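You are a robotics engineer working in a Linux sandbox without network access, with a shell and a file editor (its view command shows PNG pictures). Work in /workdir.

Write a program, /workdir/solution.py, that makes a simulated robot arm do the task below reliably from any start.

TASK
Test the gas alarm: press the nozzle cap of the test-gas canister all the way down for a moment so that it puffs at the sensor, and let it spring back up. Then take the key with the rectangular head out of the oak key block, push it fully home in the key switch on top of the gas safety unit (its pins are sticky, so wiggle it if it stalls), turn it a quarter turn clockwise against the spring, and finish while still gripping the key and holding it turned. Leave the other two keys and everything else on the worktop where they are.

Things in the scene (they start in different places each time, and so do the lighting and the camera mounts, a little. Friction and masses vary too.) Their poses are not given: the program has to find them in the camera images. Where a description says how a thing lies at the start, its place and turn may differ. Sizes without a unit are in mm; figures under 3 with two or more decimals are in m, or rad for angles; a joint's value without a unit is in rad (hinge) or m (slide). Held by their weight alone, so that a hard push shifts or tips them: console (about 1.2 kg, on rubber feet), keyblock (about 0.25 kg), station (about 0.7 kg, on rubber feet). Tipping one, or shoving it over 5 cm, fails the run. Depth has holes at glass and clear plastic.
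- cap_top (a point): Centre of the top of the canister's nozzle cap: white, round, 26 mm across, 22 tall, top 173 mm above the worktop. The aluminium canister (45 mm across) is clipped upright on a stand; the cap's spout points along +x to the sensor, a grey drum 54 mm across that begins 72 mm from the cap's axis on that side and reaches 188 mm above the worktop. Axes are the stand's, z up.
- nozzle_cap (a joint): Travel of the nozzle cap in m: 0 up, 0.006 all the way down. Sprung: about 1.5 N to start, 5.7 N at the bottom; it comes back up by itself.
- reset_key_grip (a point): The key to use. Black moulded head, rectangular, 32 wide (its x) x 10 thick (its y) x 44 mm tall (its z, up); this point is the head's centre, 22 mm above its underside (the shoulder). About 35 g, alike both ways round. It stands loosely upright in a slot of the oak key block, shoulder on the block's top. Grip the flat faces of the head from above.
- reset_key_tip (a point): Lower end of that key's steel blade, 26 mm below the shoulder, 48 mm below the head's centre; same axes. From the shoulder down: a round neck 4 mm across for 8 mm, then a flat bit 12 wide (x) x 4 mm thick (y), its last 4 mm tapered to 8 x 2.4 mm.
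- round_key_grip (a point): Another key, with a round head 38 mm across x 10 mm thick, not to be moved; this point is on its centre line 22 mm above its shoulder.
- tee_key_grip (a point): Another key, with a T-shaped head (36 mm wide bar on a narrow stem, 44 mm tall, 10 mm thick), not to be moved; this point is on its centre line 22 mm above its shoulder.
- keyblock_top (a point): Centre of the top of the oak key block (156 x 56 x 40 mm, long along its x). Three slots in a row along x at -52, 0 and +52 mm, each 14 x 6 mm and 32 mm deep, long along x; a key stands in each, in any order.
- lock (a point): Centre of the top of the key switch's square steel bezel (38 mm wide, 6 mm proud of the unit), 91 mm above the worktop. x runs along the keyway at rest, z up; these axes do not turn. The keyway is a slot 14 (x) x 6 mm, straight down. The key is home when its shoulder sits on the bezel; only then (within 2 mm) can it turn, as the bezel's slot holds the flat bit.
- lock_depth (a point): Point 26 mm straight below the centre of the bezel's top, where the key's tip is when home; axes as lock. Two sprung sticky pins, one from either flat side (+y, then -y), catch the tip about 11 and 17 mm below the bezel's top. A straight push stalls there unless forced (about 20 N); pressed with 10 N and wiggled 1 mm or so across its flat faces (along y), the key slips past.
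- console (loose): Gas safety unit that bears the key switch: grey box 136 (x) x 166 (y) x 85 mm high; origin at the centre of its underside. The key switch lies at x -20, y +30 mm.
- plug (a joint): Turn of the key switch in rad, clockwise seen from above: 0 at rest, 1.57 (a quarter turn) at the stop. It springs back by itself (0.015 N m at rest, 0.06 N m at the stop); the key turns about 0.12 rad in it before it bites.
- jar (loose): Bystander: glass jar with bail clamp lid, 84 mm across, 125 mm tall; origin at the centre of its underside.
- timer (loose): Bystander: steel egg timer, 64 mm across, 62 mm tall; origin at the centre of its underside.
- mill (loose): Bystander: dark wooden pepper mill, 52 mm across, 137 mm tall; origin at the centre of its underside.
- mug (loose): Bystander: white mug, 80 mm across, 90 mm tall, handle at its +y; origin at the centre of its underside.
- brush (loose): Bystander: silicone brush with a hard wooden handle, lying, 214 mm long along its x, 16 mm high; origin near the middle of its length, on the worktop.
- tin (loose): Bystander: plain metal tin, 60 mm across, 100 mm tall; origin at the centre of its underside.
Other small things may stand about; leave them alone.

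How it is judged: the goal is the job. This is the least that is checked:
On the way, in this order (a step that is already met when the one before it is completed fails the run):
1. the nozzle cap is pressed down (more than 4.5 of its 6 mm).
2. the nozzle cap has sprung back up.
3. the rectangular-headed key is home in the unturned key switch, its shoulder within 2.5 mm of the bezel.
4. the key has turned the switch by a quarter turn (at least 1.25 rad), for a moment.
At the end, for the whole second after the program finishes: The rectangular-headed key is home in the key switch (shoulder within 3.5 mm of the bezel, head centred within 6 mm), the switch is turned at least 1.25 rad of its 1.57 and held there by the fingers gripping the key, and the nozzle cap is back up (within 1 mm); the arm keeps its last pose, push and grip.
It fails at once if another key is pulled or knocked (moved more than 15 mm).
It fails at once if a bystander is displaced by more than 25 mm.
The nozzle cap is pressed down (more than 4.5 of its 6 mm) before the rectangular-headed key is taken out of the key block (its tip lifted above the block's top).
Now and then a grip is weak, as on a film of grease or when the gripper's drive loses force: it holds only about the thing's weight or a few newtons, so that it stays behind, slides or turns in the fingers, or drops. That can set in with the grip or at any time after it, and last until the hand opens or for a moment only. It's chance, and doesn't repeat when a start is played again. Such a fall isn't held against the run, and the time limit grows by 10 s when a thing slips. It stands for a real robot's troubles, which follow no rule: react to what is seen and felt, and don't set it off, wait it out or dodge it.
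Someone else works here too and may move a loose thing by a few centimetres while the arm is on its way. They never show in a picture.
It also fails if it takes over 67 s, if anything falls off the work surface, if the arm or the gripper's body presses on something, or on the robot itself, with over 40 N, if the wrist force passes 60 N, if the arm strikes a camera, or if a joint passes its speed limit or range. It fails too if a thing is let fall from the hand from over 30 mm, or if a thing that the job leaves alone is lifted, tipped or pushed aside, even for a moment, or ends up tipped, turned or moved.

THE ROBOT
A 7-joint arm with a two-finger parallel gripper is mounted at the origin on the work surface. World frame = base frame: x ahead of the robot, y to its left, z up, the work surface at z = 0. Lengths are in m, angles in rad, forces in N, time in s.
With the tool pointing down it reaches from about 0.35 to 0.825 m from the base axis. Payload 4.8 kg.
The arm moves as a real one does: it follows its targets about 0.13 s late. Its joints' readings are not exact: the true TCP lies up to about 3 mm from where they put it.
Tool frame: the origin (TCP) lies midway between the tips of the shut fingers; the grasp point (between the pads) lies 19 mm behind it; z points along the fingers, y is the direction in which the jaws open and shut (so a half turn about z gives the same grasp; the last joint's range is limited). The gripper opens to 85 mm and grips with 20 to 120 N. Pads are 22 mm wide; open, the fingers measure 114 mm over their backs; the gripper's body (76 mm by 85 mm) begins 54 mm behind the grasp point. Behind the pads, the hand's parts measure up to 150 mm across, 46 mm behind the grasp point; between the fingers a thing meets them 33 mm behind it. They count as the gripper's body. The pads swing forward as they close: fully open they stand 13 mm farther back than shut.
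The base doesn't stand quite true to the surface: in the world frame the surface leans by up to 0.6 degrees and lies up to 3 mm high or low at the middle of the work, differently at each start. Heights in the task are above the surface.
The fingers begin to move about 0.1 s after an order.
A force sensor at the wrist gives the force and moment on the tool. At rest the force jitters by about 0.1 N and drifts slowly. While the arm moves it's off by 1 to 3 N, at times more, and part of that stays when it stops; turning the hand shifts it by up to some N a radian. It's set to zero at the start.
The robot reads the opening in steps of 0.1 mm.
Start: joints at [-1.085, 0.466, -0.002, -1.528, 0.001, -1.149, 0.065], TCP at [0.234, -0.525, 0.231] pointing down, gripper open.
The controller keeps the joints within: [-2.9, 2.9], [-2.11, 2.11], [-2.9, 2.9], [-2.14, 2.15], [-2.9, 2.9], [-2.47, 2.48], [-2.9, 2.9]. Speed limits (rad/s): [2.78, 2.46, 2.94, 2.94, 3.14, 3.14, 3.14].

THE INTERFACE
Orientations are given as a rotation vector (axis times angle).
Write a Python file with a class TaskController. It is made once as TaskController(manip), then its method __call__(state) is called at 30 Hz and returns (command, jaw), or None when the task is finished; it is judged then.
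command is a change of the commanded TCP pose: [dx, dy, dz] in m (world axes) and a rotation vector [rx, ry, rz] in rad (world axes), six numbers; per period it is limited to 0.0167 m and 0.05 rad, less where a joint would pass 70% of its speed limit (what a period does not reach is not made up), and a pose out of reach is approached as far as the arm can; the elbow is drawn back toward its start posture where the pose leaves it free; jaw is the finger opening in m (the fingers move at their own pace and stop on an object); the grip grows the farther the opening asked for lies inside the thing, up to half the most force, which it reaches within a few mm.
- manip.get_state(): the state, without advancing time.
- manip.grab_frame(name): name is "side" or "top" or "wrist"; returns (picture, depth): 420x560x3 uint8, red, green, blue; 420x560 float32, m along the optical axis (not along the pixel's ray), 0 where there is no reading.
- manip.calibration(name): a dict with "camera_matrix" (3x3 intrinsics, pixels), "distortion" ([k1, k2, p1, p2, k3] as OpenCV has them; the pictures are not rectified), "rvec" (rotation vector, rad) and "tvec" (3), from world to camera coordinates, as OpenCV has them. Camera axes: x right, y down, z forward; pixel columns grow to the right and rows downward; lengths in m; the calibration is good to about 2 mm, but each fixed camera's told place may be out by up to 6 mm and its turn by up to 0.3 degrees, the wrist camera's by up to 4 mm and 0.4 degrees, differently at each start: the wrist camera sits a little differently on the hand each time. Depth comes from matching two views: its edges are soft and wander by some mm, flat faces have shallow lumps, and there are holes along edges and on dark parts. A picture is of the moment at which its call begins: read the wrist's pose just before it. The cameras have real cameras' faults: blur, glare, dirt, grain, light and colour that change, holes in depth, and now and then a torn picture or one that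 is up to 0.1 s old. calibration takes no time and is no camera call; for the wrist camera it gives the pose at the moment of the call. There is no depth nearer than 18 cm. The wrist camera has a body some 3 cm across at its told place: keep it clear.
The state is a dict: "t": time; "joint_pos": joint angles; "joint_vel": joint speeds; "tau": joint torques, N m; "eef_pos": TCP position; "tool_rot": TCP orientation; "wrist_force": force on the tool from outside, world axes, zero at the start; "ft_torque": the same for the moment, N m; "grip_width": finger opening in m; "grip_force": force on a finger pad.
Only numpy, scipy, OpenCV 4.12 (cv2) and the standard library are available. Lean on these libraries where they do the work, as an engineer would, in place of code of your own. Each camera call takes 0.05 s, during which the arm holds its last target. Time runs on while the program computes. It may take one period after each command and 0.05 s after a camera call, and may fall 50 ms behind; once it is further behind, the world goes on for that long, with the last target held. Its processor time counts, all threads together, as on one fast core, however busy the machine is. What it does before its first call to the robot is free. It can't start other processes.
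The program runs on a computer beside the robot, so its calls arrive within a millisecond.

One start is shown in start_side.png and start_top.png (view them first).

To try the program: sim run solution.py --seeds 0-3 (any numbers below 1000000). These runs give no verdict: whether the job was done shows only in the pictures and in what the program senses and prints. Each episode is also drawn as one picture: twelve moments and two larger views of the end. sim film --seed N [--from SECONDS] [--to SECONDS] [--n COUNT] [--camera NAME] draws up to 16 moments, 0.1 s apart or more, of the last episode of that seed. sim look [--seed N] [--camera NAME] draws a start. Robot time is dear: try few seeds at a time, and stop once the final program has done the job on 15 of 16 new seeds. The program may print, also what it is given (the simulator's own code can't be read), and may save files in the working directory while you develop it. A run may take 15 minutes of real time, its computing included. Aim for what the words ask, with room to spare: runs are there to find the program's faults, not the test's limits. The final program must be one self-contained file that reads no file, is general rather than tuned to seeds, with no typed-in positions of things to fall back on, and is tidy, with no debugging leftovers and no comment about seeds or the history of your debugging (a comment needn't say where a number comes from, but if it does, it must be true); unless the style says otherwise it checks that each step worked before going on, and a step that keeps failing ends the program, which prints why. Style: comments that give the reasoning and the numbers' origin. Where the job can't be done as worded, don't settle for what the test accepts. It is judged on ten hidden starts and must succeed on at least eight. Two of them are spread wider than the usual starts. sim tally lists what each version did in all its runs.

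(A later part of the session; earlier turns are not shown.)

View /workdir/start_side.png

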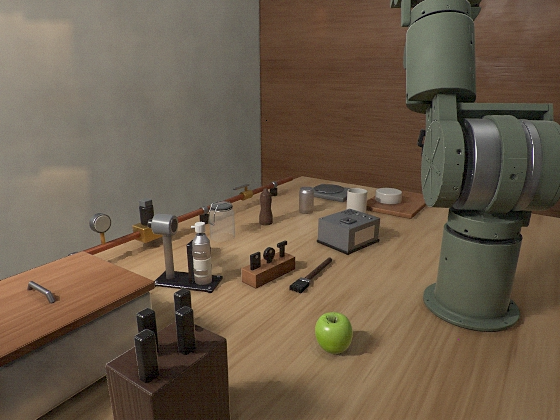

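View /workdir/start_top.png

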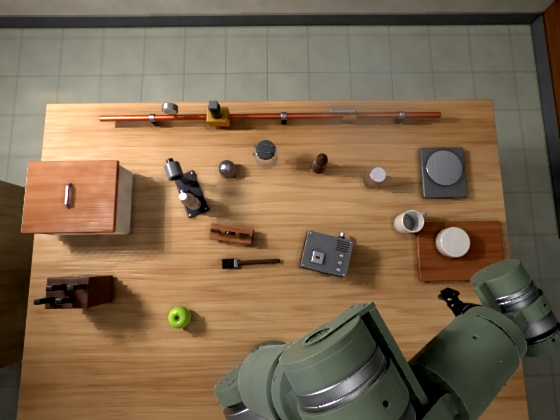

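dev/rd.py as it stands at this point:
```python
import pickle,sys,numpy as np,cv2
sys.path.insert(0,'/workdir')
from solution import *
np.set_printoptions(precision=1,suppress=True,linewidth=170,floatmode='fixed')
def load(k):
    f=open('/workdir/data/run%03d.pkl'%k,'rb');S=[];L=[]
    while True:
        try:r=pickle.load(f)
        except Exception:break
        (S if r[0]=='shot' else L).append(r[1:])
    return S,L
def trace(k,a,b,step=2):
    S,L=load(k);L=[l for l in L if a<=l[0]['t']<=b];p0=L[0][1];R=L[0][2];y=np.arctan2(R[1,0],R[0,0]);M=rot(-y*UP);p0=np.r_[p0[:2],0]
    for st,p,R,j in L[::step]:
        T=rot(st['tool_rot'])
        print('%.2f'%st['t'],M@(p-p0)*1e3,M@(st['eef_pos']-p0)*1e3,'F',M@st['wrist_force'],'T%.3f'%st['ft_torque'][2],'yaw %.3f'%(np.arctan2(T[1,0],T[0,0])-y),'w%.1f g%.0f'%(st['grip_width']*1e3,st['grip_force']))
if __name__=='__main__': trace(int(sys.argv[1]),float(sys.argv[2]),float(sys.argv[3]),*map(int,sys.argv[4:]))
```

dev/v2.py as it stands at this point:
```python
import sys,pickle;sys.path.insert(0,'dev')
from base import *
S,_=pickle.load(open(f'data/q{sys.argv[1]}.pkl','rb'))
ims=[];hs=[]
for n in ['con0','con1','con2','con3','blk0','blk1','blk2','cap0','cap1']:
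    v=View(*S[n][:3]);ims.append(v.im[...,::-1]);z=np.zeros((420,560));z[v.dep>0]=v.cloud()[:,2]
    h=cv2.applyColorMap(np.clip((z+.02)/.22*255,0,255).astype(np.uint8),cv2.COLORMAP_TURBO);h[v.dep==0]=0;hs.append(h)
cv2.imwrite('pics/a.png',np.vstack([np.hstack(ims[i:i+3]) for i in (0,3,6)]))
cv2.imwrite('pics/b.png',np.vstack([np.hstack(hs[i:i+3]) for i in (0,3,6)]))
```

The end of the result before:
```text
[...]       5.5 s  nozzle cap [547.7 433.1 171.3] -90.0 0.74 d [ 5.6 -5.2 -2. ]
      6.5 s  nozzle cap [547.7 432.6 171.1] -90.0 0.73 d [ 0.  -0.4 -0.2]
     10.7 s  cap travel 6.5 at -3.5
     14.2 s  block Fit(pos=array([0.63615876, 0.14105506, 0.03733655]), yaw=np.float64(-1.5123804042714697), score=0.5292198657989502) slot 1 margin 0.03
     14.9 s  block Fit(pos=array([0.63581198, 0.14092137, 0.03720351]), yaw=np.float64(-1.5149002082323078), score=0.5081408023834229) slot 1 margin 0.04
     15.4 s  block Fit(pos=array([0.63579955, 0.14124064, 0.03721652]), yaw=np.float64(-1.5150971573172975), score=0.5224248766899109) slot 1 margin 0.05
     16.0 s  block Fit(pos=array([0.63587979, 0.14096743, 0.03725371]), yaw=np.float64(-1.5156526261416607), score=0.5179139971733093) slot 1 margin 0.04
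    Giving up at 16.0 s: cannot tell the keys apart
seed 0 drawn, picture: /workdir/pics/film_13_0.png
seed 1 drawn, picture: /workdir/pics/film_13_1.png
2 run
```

```bash
cd /workdir; python3 dev/rd.py 1 7.5 11 3; echo; python3 dev/rd.py 1 17 20 3; echo; python3 dev/rd.py 1 28.3 36 2
cat > dev/shots.py <<'E'
import sys;sys.path.insert(0,'dev')
from rd import *
S,L=load(int(sys.argv[1]));idx=[int(a) for a in sys.argv[2:]] or range(2,len(S))
ims=[]
for i in idx:
    im=S[i][2][...,::-1].copy();im[S[i][3]==0]=im[S[i][3]==0]*.7+np.array([0,0,60]) if 0 else im[S[i][3]==0];cv2.putText(im,'%d %.1f'%(i,S[i][4]['t']),(5,20),0,.7,(255,0,0),2);ims.append(im)
while len(ims)%3: ims.append(ims[0]*0)
cv2.imwrite('pics/a.png',np.vstack([np.hstack(ims[i:i+3]) for i in range(0,len(ims),3)]))
E
python3 dev/shots.py 1
```

View /workdir/pics/a.png

```text
7.51 [  0.0   0.0 179.3] [ -0.5   0.6 180.6] F [-1.6  0.7 -0.1] T0.015 yaw 0.000 w0.0 g0
7.61 [  0.0   0.0 178.7] [ -0.8   1.0 179.7] F [-1.7  0.6 -0.2] T0.013 yaw 0.000 w0.0 g0
7.71 [  0.0   0.0 178.1] [ -1.0   1.4 178.7] F [-1.4  0.7 -0.1] T0.022 yaw 0.000 w0.0 g0
7.81 [  0.0   0.0 177.5] [ -1.3   1.8 177.7] F [-1.5  0.4 -0.2] T0.021 yaw 0.000 w0.0 g0
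7.91 [  0.0   0.0 176.9] [ -1.5   2.0 176.8] F [-0.3 -0.9  2.1] T0.023 yaw 0.000 w0.0 g1
8.01 [  0.0   0.0 176.3] [ -1.3   1.9 176.2] F [-3.7  2.6  2.1] T0.008 yaw 0.000 w-0.0 g1
8.11 [  0.0   0.0 175.7] [ -0.7   1.1 176.3] F [-3.0  2.3  2.3] T0.023 yaw -0.000 w-0.0 g1
8.21 [  0.0   0.0 175.1] [  0.2   0.0 176.2] F [-2.8  2.7  2.5] T0.023 yaw -0.000 w-0.0 g1
8.31 [  0.0   0.0 174.5] [  0.5  -0.4 175.8] F [-3.4  2.7  2.6] T0.019 yaw -0.000 w-0.0 g1
8.41 [  0.0   0.0 173.9] [  0.6  -0.5 175.2] F [-3.4  3.2  3.0] T0.032 yaw -0.000 w-0.0 g1
8.51 [  0.0   0.0 173.3] [  0.6  -0.5 174.7] F [-3.0  3.4  3.2] T0.017 yaw -0.000 w-0.0 g2
8.61 [  0.0   0.0 172.7] [  0.6  -0.5 174.2] F [-3.5  3.6  3.3] T0.025 yaw -0.000 w-0.0 g2
8.71 [  0.0   0.0 172.2] [  0.5  -0.5 173.7] F [-3.4  3.7  4.2] T0.024 yaw -0.000 w-0.0 g2
8.81 [  0.0   0.0 171.8] [  0.5  -0.5 173.2] F [-2.8  3.5  4.1] T0.022 yaw 0.000 w-0.0 g2
8.91 [  0.0   0.0 171.5] [  0.5  -0.5 172.7] F [-2.6  3.4  4.6] T0.022 yaw 0.000 w-0.0 g2
9.01 [  0.0   0.0 171.1] [  0.5  -0.5 172.4] F [-2.2  3.2  5.0] T0.024 yaw 0.000 w-0.0 g2
9.11 [  0.0   0.0 170.8] [  0.5  -0.5 172.1] F [-1.9  3.0  5.0] T0.015 yaw 0.000 w-0.0 g3
9.21 [  0.0   0.0 170.4] [  0.4  -0.5 171.8] F [-1.7  2.7  5.1] T0.024 yaw 0.000 w-0.0 g3
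9.31 [  0.0   0.0 170.1] [  0.4  -0.4 171.5] F [-1.4  2.3  5.5] T0.033 yaw 0.000 w-0.0 g3
9.41 [  0.0   0.0 171.3] [  0.4  -0.5 171.3] F [-1.2  3.4 12.3] T0.015 yaw 0.000 w-0.0 g6
9.51 [  0.0   0.0 171.3] [  0.5  -0.5 171.5] F [-2.7  4.7  5.3] T0.031 yaw 0.000 w-0.0 g3
9.61 [  0.0   0.0 171.3] [  0.5  -0.6 171.7] F [-3.2  5.0  5.4] T0.020 yaw -0.000 w0.0 g3
9.71 [ -0.0  -0.0 171.4] [  0.6  -0.7 172.0] F [-3.4  5.1  4.8] T0.037 yaw -0.000 w0.0 g3
9.81 [ -0.0  -0.0 172.6] [  0.6  -0.8 172.3] F [-3.8  5.4  4.9] T0.031 yaw -0.000 w0.0 g2
9.91 [ -0.0  -0.0 174.9] [  0.8  -1.2 172.8] F [-3.7  4.9  4.4] T0.015 yaw -0.000 w0.0 g2
10.01 [ -0.0  -0.0 178.0] [  0.8  -1.3 173.7] F [-0.9  0.9  3.4] T0.026 yaw -0.000 w0.0 g2
10.11 [ -0.0  -0.0 181.4] [  0.7  -1.1 175.2] F [-0.3 -1.8  2.7] T0.018 yaw 0.000 w0.0 g1
10.21 [ -0.0  -0.0 184.3] [  0.1  -0.2 176.8] F [-0.6 -0.3  1.3] T0.025 yaw 0.000 w0.0 g1
10.31 [ -0.0  -0.0 186.3] [ -0.4   0.5 179.9] F [-2.3  0.8 -0.3] T0.016 yaw -0.000 w0.0 g0
10.41 [ -0.0  -0.0 187.0] [ -0.2   0.2 184.0] F [-1.5  1.3  0.2] T0.022 yaw -0.000 w0.0 g0
10.51 [ -0.0  -0.0 191.2] [  0.2  -0.3 187.5] F [-2.0  0.5  0.3] T0.012 yaw -0.000 w0.0 g0
10.61 [ -0.0  -0.0 203.0] [ -0.2   0.2 189.8] F [-2.3  0.4 -0.4] T0.022 yaw -0.000 w0.0 g0
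10.71 [ -0.0  -0.0 219.4] [ -1.1   1.4 195.6] F [-2.5  0.4 -0.1] T0.019 yaw -0.000 w0.0 g0
10.81 [ -0.0  -0.0 236.6] [ -1.0   1.3 208.7] F [-3.3  1.3 -0.5] T0.015 yaw -0.000 w0.0 g0
10.91 [ -0.0  -0.0 250.3] [ -0.4   0.4 226.9] F [-2.6 -0.6 -0.3] T0.016 yaw -0.000 w0.0 g0

17.02 [ 0.0  0.0 52.4] [-0.1 -0.3 55.0] F [-1.8  0.8  0.4] T0.014 yaw 0.000 w32.0 g0
17.12 [ 0.0  0.0 51.6] [-0.0 -0.2 53.7] F [-1.6  0.8  0.6] T0.022 yaw 0.000 w32.0 g0
17.23 [ 0.0  0.0 51.0] [-0.0 -0.1 52.7] F [-1.8  0.6 -0.1] T0.027 yaw 0.000 w32.0 g0
17.32 [ 0.0  0.0 50.4] [-0.7 -0.3 52.0] F [-1.8  0.9 -0.1] T0.021 yaw -0.001 w32.0 g0
17.43 [ 0.0  0.0 49.8] [-1.0 -0.4 51.5] F [-1.9  0.8 -0.3] T0.019 yaw -0.001 w32.0 g0
17.52 [ 0.0  0.0 49.2] [-1.2 -0.5 50.9] F [-1.7  0.8 -0.4] T0.016 yaw -0.002 w32.0 g0
17.62 [ 0.0  0.0 48.6] [-1.3 -0.5 50.3] F [-1.6  0.8 -0.4] T0.029 yaw -0.002 w32.0 g0
17.73 [ 0.0  0.0 48.6] [-1.5 -0.5 49.6] F [-1.7  1.1 -0.2] T0.027 yaw -0.003 w32.0 g0
17.82 [ 0.0  0.0 48.6] [-1.7 -0.3 49.1] F [-1.7  0.7 -0.1] T0.022 yaw -0.003 w23.6 g0
17.93 [ 0.0  0.0 48.6] [-1.2 -0.1 49.1] F [-3.9  1.1 17.2] T-0.011 yaw -0.002 w9.4 g61
18.02 [ 0.0  0.0 48.6] [-1.0  0.0 49.1] F [-2.7 -0.0  3.6] T0.018 yaw -0.001 w9.4 g58
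18.12 [ 0.0  0.0 48.6] [-0.8  0.1 49.1] F [-2.3  0.5  1.8] T0.016 yaw -0.000 w9.4 g58
18.23 [ 0.0  0.0 48.6] [-0.4  0.4 49.1] F [-3.8 -0.5  4.4] T0.002 yaw -0.001 w9.4 g58
18.32 [ 0.0  0.0 48.6] [-0.3  0.4 49.1] F [-3.1  0.1  1.2] T0.026 yaw -0.001 w9.4 g58
18.43 [ 0.0  0.0 48.6] [-0.2  0.5 49.2] F [-2.8  0.5  0.3] T0.023 yaw -0.000 w9.4 g58
18.57 [-0.0  0.0 49.0] [-0.1  0.6 49.2] F [-2.7  0.6 -0.3] T0.031 yaw -0.000 w9.4 g58
18.68 [-0.0  0.0 50.3] [-0.1  0.7 49.2] F [-2.3  0.3 -0.5] T0.018 yaw -0.000 w9.4 g58
18.77 [-0.0  0.0 52.4] [-0.2  0.7 49.2] F [-1.8  0.1 -0.3] T0.026 yaw -0.000 w9.4 g58
18.88 [-0.0  0.0 55.3] [-0.4  0.9 49.3] F [-1.1 -0.5 -0.4] T0.021 yaw -0.000 w9.4 g58
18.98 [-0.0  0.0 58.6] [-1.5  3.3 49.9] F [-1.9  0.5 -1.0] T0.023 yaw -0.000 w9.4 g58
19.07 [-0.0  0.0 62.4] [-1.9  4.5 52.8] F [-2.2  1.1 -1.4] T0.024 yaw -0.000 w9.4 g58
19.18 [-0.0  0.0 66.4] [-1.3  3.2 58.2] F [-1.7  1.3 -0.1] T0.022 yaw -0.000 w9.4 g58
19.27 [-0.0  0.0 70.3] [-0.2  1.1 64.4] F [-2.3  1.7 -0.7] T0.027 yaw -0.000 w9.4 g58
19.38 [-0.0  0.0 74.1] [ 0.3  0.1 69.6] F [-2.6  1.3 -1.1] T0.025 yaw -0.000 w9.4 g58
19.48 [-0.0  0.0 77.5] [ 0.5  0.0 73.4] F [-1.9  1.0 -0.6] T0.016 yaw 0.000 w9.4 g58
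19.57 [-0.0  0.0 80.3] [ 0.5  0.3 76.5] F [-1.8  0.4 -0.3] T0.018 yaw 0.000 w9.4 g58
19.68 [-0.0  0.0 82.4] [ 0.6  0.4 79.3] F [-1.6  0.9 -0.7] T0.016 yaw -0.001 w9.4 g58
19.77 [-0.0  0.0 83.7] [ 0.6  0.4 81.7] F [-1.7  0.7 -0.4] T0.016 yaw -0.001 w9.4 g58
19.88 [-0.0  0.0 84.2] [ 0.7  0.4 83.6] F [-2.1  1.1 -0.7] T0.018 yaw -0.002 w9.4 g58

28.31 [  0.0   0.0 125.6] [  0.2  -0.0 127.3] F [-1.7  0.7 -0.3] T0.014 yaw -0.000 w9.4 g58
28.38 [  0.0   0.0 125.2] [  0.2  -0.1 126.9] F [-1.6  0.3 -0.1] T0.021 yaw -0.000 w9.4 g58
28.44 [  0.0   0.0 124.8] [  0.1  -0.1 126.5] F [-1.9  0.7 -0.2] T0.013 yaw -0.000 w9.4 g58
28.51 [  0.0   0.0 124.5] [  0.1  -0.0 126.1] F [-2.0  0.6 -0.3] T0.018 yaw -0.000 w9.4 g58
28.57 [  0.0   0.0 124.1] [  0.1  -0.0 125.7] F [-1.7  0.1 -0.4] T0.014 yaw -0.000 w9.4 g58
28.64 [  0.0   0.0 123.8] [  0.1   0.0 125.3] F [-1.7  0.5 -0.3] T0.020 yaw -0.000 w9.4 g58
28.71 [  0.0   0.0 123.5] [  0.1   0.0 124.9] F [-1.5  0.5 -0.3] T0.007 yaw -0.000 w9.4 g58
28.77 [  0.0   0.0 123.1] [  0.1   0.0 124.5] F [-1.6  0.7 -0.2] T0.009 yaw -0.000 w9.4 g58
28.84 [  0.0   0.0 122.8] [  0.1   0.0 124.2] F [-1.8  0.6 -0.4] T0.010 yaw -0.000 w9.4 g58
28.91 [  0.0   0.0 122.5] [  0.1   0.0 123.9] F [-1.7  0.6 -0.2] T0.022 yaw -0.000 w9.4 g58
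28.98 [  0.0   0.0 122.1] [  0.1   0.0 123.6] F [-1.4  0.4 -0.2] T0.016 yaw -0.000 w9.4 g58
29.04 [  0.0   0.0 121.8] [  0.1   0.0 123.2] F [-1.7  0.5 -0.2] T0.016 yaw -0.000 w9.4 g58
29.11 [  0.0   0.0 121.5] [  0.2   0.0 122.9] F [-1.7  0.5 -0.1] T0.022 yaw -0.000 w9.4 g58
29.18 [  0.0   0.0 121.1] [  0.2   0.0 122.6] F [-2.0  0.3 -0.3] T0.021 yaw -0.000 w9.4 g58
29.24 [  0.0   0.0 120.8] [  0.2   0.0 122.2] F [-2.1  0.5 -0.4] T0.012 yaw -0.000 w9.4 g58
29.31 [  0.0   0.0 120.5] [  0.1   0.0 121.9] F [-2.1  0.7 -0.0] T0.023 yaw -0.000 w9.4 g58
29.38 [  0.0   0.0 120.1] [  0.1   0.0 121.5] F [-2.4  0.7  0.2] T0.018 yaw -0.000 w9.4 g58
29.44 [  0.0   0.0 119.8] [  0.1   0.0 121.2] F [-2.6  0.6  0.4] T0.013 yaw -0.000 w9.4 g58
29.51 [  0.0   0.0 119.5] [  0.0  -0.0 120.9] F [-2.9  0.8  0.7] T0.017 yaw -0.000 w9.4 g58
29.57 [  0.0   0.0 119.1] [  0.0  -0.0 120.6] F [-3.6  0.8  1.2] T0.014 yaw -0.000 w9.4 g58
29.64 [  0.0   0.0 118.8] [ -0.0  -0.0 120.3] F [-3.9  0.6  0.8] T0.018 yaw -0.000 w9.4 g59
29.71 [  0.0   0.0 118.5] [ -0.0  -0.0 120.0] F [-3.9  0.5  2.3] T0.010 yaw -0.000 w9.4 g59
29.77 [ -0.0  -0.0 118.1] [ -0.0  -0.1 119.6] F [-5.6  0.8  0.2] T0.023 yaw -0.000 w9.4 g59
29.84 [ -0.0  -0.0 117.8] [ -0.1  -0.0 119.3] F [-5.9  0.4  0.7] T0.007 yaw -0.000 w9.4 g59
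29.91 [ -0.0  -0.0 117.5] [ -0.1   0.0 118.9] F [-6.1  0.2  0.5] T0.012 yaw -0.001 w9.4 g59
29.98 [ -0.1  -0.0 117.1] [ -0.1   0.0 118.6] F [-6.5  0.3  0.8] T0.006 yaw -0.000 w9.4 g59
30.04 [ -0.1  -0.0 116.8] [ -0.1  -0.0 118.2] F [-7.3  0.4  1.0] T0.014 yaw -0.000 w9.4 g59
30.11 [ -0.1  -0.0 116.5] [ -0.2  -0.0 117.9] F [-7.3  0.5  1.1] T0.009 yaw -0.001 w9.4 g59
30.18 [ -0.2  -0.1 116.1] [ -0.2  -0.0 117.6] F [-7.0  0.2  1.2] T0.012 yaw -0.001 w9.4 g59
30.24 [ -0.2  -0.1 115.8] [ -0.3  -0.0 117.2] F [-6.9  0.3  0.7] T0.011 yaw -0.001 w9.4 g59
30.31 [ -0.3  -0.1 115.5] [ -0.3  -0.0 116.9] F [-6.6  0.3  1.0] T0.016 yaw -0.001 w9.4 g59
30.38 [ -0.3  -0.1 115.1] [ -0.3  -0.0 116.6] F [-6.4  0.3  0.6] T0.017 yaw -0.001 w9.4 g59
30.44 [ -0.3  -0.1 114.8] [ -0.3  -0.0 116.2] F [-6.7  0.2  0.8] T0.012 yaw -0.001 w9.4 g59
30.51 [ -0.4  -0.1 114.5] [ -0.3  -0.0 115.9] F [-6.8  0.5  0.8] T0.012 yaw -0.000 w9.4 g59
30.57 [ -0.4  -0.1 114.1] [ -0.3  -0.0 115.6] F [-7.1  0.3  0.7] T0.013 yaw -0.000 w9.4 g59
30.64 [ -0.4  -0.1 113.8] [ -0.3  -0.1 115.2] F [-6.7  0.7  0.8] T0.008 yaw -0.000 w9.4 g59
30.71 [ -0.4  -0.1 113.5] [ -0.4  -0.1 114.9] F [-6.4  0.7  0.9] T0.002 yaw -0.000 w9.4 g59
30.77 [ -0.5  -0.2 113.1] [ -0.4  -0.1 114.6] F [-6.1  0.6  1.3] T0.021 yaw -0.000 w9.4 g59
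30.84 [ -0.5  -0.2 112.8] [ -0.4  -0.2 114.3] F [-6.0  0.2  2.4] T0.005 yaw -0.000 w9.4 g59
30.91 [ -0.5  -0.2 112.5] [ -0.4  -0.3 114.0] F [-6.0  0.0  3.5] T0.011 yaw 0.000 w9.4 g59
30.98 [ -0.5   1.2 112.2] [ -0.5  -0.4 113.7] F [-5.7 -0.4  4.0] T0.017 yaw 0.000 w9.4 g59
31.04 [ -0.6   1.7 111.9] [ -0.4  -0.3 113.4] F [-6.2 -2.5  3.4] T0.012 yaw 0.000 w9.4 g59
31.11 [ -0.6   0.9 111.7] [ -0.4  -0.2 113.2] F [-6.5 -3.3  4.9] T0.004 yaw 0.000 w9.4 g59
31.18 [ -0.7  -0.6 111.5] [ -0.5  -0.1 113.0] F [-6.0 -3.7  6.8] T-0.008 yaw 0.000 w9.4 g59
31.24 [ -0.7  -1.8 111.4] [ -0.5  -0.1 112.8] F [-4.2 -2.6  8.1] T0.014 yaw 0.000 w9.4 g60
31.31 [ -0.7  -2.0 111.1] [ -0.7  -1.1 112.6] F [-3.0 -1.8  0.9] T0.005 yaw 0.000 w9.4 g59
31.38 [ -0.7  -1.0 110.8] [ -0.6  -1.7 112.4] F [-4.4  1.3  2.3] T0.012 yaw 0.001 w9.4 g59
31.44 [ -0.7  -0.2 110.5] [ -0.7  -1.6 111.9] F [-4.4 -1.5  3.7] T0.004 yaw 0.001 w9.4 g59
31.51 [ -0.7  -0.2 110.2] [ -0.7  -1.3 111.6] F [-4.6 -4.0  2.8] T0.010 yaw 0.001 w9.4 g59
31.57 [ -0.7  -0.3 109.8] [ -0.7  -1.2 111.3] F [-5.0 -4.2  2.3] T0.010 yaw 0.001 w9.4 g59
31.64 [ -0.7  -0.3 109.5] [ -0.6  -1.0 111.0] F [-5.0 -4.2  2.6] T0.002 yaw 0.001 w9.4 g59
31.71 [ -0.8  -0.3 109.2] [ -0.6  -0.9 110.8] F [-5.2 -4.4  1.9] T0.006 yaw 0.001 w9.4 g59
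31.77 [ -0.8  -0.3 108.8] [ -0.7  -0.9 110.5] F [-5.0 -3.6  2.0] T-0.000 yaw 0.001 w9.4 g59
31.84 [ -0.8  -0.3 108.5] [ -0.7  -1.0 110.2] F [-4.6 -2.9  1.6] T0.006 yaw 0.001 w9.4 g59
31.91 [ -0.8  -0.3 108.2] [ -0.7  -1.0 109.9] F [-4.7 -3.8  1.7] T0.008 yaw 0.001 w9.4 g59
31.98 [ -0.8  -0.4 107.8] [ -0.7  -0.8 109.4] F [-4.5 -4.5  2.0] T-0.012 yaw 0.001 w9.4 g59
32.04 [ -0.8  -0.4 107.5] [ -0.9  -0.5 109.0] F [-2.1 -4.9  2.0] T0.003 yaw 0.001 w9.4 g59
32.11 [ -0.8  -0.4 107.2] [ -0.9  -0.4 108.6] F [-2.1 -4.7  1.1] T0.008 yaw 0.001 w9.4 g59
32.17 [ -0.8  -0.5 106.8] [ -0.8  -0.5 108.2] F [-3.6 -4.3  2.0] T-0.001 yaw 0.001 w9.4 g59
32.24 [ -0.8  -0.5 106.5] [ -0.8  -0.6 107.9] F [-3.3 -4.3  1.6] T-0.000 yaw 0.001 w9.4 g59
32.31 [ -0.8  -0.5 106.2] [ -0.8  -0.6 107.6] F [-2.9 -4.6  1.7] T0.010 yaw 0.001 w9.4 g59
32.38 [ -0.8  -0.5 105.8] [ -0.8  -0.5 107.3] F [-2.8 -3.6  2.8] T0.011 yaw 0.001 w9.4 g59
32.44 [ -0.8   0.2 105.5] [ -0.7  -0.4 106.9] F [-5.4 -2.5  3.9] T0.016 yaw -0.000 w9.4 g59
32.51 [ -0.8   1.2 105.3] [ -0.7  -0.3 106.6] F [-5.0 -2.4  3.2] T0.001 yaw -0.000 w9.4 g59
32.58 [ -0.9   1.1 105.0] [ -0.7  -0.1 106.3] F [-5.4 -4.8  4.0] T-0.005 yaw -0.000 w9.4 g59
32.64 [ -0.9  -0.2 104.8] [ -0.7   0.0 106.1] F [-5.6 -6.6  4.6] T-0.018 yaw -0.000 w9.4 g59
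32.71 [ -0.9  -1.8 104.5] [ -0.7   0.1 105.9] F [-5.5 -7.8  4.7] T-0.030 yaw -0.000 w9.4 g59
32.77 [ -0.9  -2.6 104.3] [ -0.8  -0.3 105.6] F [-3.9 -0.6  3.9] T0.009 yaw -0.000 w9.4 g59
32.84 [ -0.9  -2.1 103.9] [ -0.9  -0.6 105.3] F [-2.3  3.4  2.6] T0.021 yaw 0.000 w9.4 g59
32.91 [ -0.9  -0.7 103.6] [ -0.7  -0.7 104.7] F [-4.9  4.1  2.4] T0.026 yaw -0.001 w9.4 g59
32.98 [ -0.9  -0.7 103.3] [ -0.8  -0.5 104.2] F [-4.3  2.1  2.2] T0.016 yaw -0.001 w9.4 g59
33.04 [ -0.9  -0.7 102.9] [ -0.8  -0.4 104.0] F [-4.2  0.8  2.5] T0.021 yaw -0.001 w9.4 g59
33.11 [ -0.9  -0.7 102.6] [ -0.8  -0.3 103.7] F [-4.2 -0.5  3.1] T0.013 yaw -0.001 w9.4 g59
33.17 [ -0.9  -0.7 102.3] [ -0.8  -0.3 103.5] F [-4.0  0.5  2.8] T0.010 yaw -0.001 w9.4 g59
33.24 [ -0.9  -0.7 102.0] [ -0.8  -0.4 103.2] F [-3.9  1.4  3.1] T0.022 yaw -0.001 w9.4 g59
33.31 [ -0.9  -0.7 101.6] [ -0.8  -0.5 103.0] F [-3.6  2.2  2.1] T0.023 yaw -0.001 w9.4 g59
33.38 [ -0.9  -0.7 101.3] [ -0.8  -0.5 102.7] F [-3.8  3.0  2.0] T0.017 yaw -0.001 w9.4 g59
33.44 [ -0.9  -0.7 101.0] [ -0.8  -0.6 102.5] F [-3.7  3.6  2.0] T0.033 yaw -0.001 w9.4 g59
33.51 [ -0.9  -0.7 100.6] [ -0.8  -0.7 102.2] F [-3.4  4.7  1.8] T0.030 yaw -0.000 w9.4 g59
33.58 [ -1.0  -0.6 100.3] [ -0.8  -0.7 101.8] F [-3.6  3.3  1.5] T0.021 yaw -0.000 w9.4 g59
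33.64 [ -1.0  -0.6 100.0] [ -0.7  -0.6 101.3] F [-3.9  1.8  1.3] T0.001 yaw -0.000 w9.4 g59
33.71 [-1.0 -0.6 99.6] [ -0.7  -0.5 100.9] F [-4.1  1.9  1.7] T0.007 yaw 0.000 w9.4 g59
33.77 [-1.0 -0.6 99.3] [ -0.7  -0.6 100.7] F [-4.1  2.1  1.3] T0.029 yaw 0.000 w9.4 g59
33.84 [-1.0 -0.6 99.0] [ -0.7  -0.6 100.4] F [-4.0  2.3  1.3] T0.018 yaw 0.000 w9.4 g59
33.91 [-1.0 -0.6 98.6] [ -0.7  -0.6 100.1] F [-4.2  2.5  1.9] T0.021 yaw 0.000 w9.4 g59
33.98 [-1.0 -0.6 98.3] [-0.7 -0.6 99.7] F [-4.3  2.7  1.4] T0.015 yaw 0.000 w9.4 g59
34.04 [-1.0 -0.6 98.0] [-0.7 -0.6 99.4] F [-4.2  2.5  1.5] T0.028 yaw 0.000 w9.4 g59
34.11 [-1.0 -0.6 97.6] [-0.7 -0.6 99.1] F [-4.1  2.8  1.6] T0.021 yaw 0.000 w9.4 g59
34.17 [-1.0 -0.6 97.3] [-0.7 -0.6 98.7] F [-4.3  2.9  1.5] T0.017 yaw 0.000 w9.4 g59
34.24 [-1.0 -0.6 98.4] [-0.8 -0.6 98.4] F [-1.8  3.9 12.4] T0.015 yaw 0.001 w9.4 g60
34.36 [-1.0 -0.6 98.4] [-0.8 -0.6 98.4] F [ 1.7  4.5 23.3] T0.016 yaw 0.001 w9.4 g62
34.42 [-1.0 -0.6 98.4] [-0.8 -0.6 98.4] F [ 1.6  4.5 23.3] T0.025 yaw 0.001 w9.4 g62
34.49 [-1.0 -0.6 98.4] [-0.8 -0.6 98.4] F [ 1.8  4.5 23.4] T0.013 yaw 0.001 w9.4 g62
34.56 [-1.0 -0.6 98.4] [-0.8 -0.6 98.4] F [ 1.7  4.6 23.2] T0.027 yaw 0.001 w9.4 g62
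34.62 [-1.0 -0.6 98.4] [-0.8 -0.6 98.4] F [ 1.6  4.5 23.3] T0.020 yaw 0.001 w9.4 g62
34.69 [-1.0 -0.6 98.4] [-0.8 -0.6 98.4] F [ 1.6  4.5 23.4] T0.018 yaw 0.001 w9.4 g62
34.76 [-1.0 -0.6 98.4] [-0.8 -0.6 98.3] F [ 1.7  4.4 23.4] T0.024 yaw 0.001 w9.4 g62
34.83 [-1.0 -0.6 98.4] [-0.8 -0.6 98.3] F [-2.5  4.3 23.1] T0.085 yaw -0.008 w9.4 g62
34.89 [-1.0 -0.6 98.4] [-0.8 -0.4 98.3] F [-1.6  0.6 21.3] T0.072 yaw -0.026 w9.4 g62
34.96 [-1.0 -0.6 98.4] [-0.9  0.1 98.3] F [ -0.8 -10.7  27.0] T0.058 yaw -0.054 w9.4 g63
35.02 [-1.0 -0.6 98.4] [-1.0  0.5 98.2] F [  0.4 -15.0  31.5] T0.057 yaw -0.090 w9.4 g63
35.09 [-1.0 -0.6 98.4] [-1.1  0.5 98.3] F [ -0.7 -12.6  24.4] T0.040 yaw -0.134 w9.4 g62
35.16 [-1.0 -0.6 98.4] [-1.3  0.4 98.2] F [ 0.4 -7.9 34.2] T0.091 yaw -0.186 w9.4 g64
35.23 [-1.0 -0.6 98.4] [-1.6  0.3 98.1] F [ 2.7 -0.2 47.6] T0.135 yaw -0.243 w9.4 g66
35.29 [-1.0 -0.6 98.4] [-1.9  0.2 98.1] F [ 2.1  1.5 52.9] T0.138 yaw -0.302 w9.4 g67
35.36 [-1.0 -0.6 98.4] [-2.0  0.3 98.1] F [ 2.6  1.3 51.8] T0.173 yaw -0.361 w9.4 g67
35.42 [-1.0 -0.6 98.4] [-2.0  0.4 98.1] F [ 2.6  2.0 53.3] T0.164 yaw -0.421 w9.4 g67
35.49 [-1.0 -0.6 98.4] [-1.9  0.5 98.1] F [ 3.0  3.1 55.2] T0.179 yaw -0.481 w9.4 g67
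35.56 [-1.0 -0.6 98.4] [-1.9  0.6 98.1] F [ 4.0  2.8 56.3] T0.218 yaw -0.541 w9.4 g67
35.62 [-1.0 -0.6 98.4] [-1.8  0.7 98.1] F [ 5.4  4.0 57.6] T0.203 yaw -0.601 w9.4 g67
35.69 [-1.0 -0.6 98.4] [-1.8  0.9 98.1] F [ 6.3  4.6 58.2] T0.184 yaw -0.661 w9.4 g67
35.76 [-1.0 -0.6 98.4] [-1.7  1.0 98.1] F [ 7.7  4.8 59.2] T0.201 yaw -0.721 w9.4 g68
```

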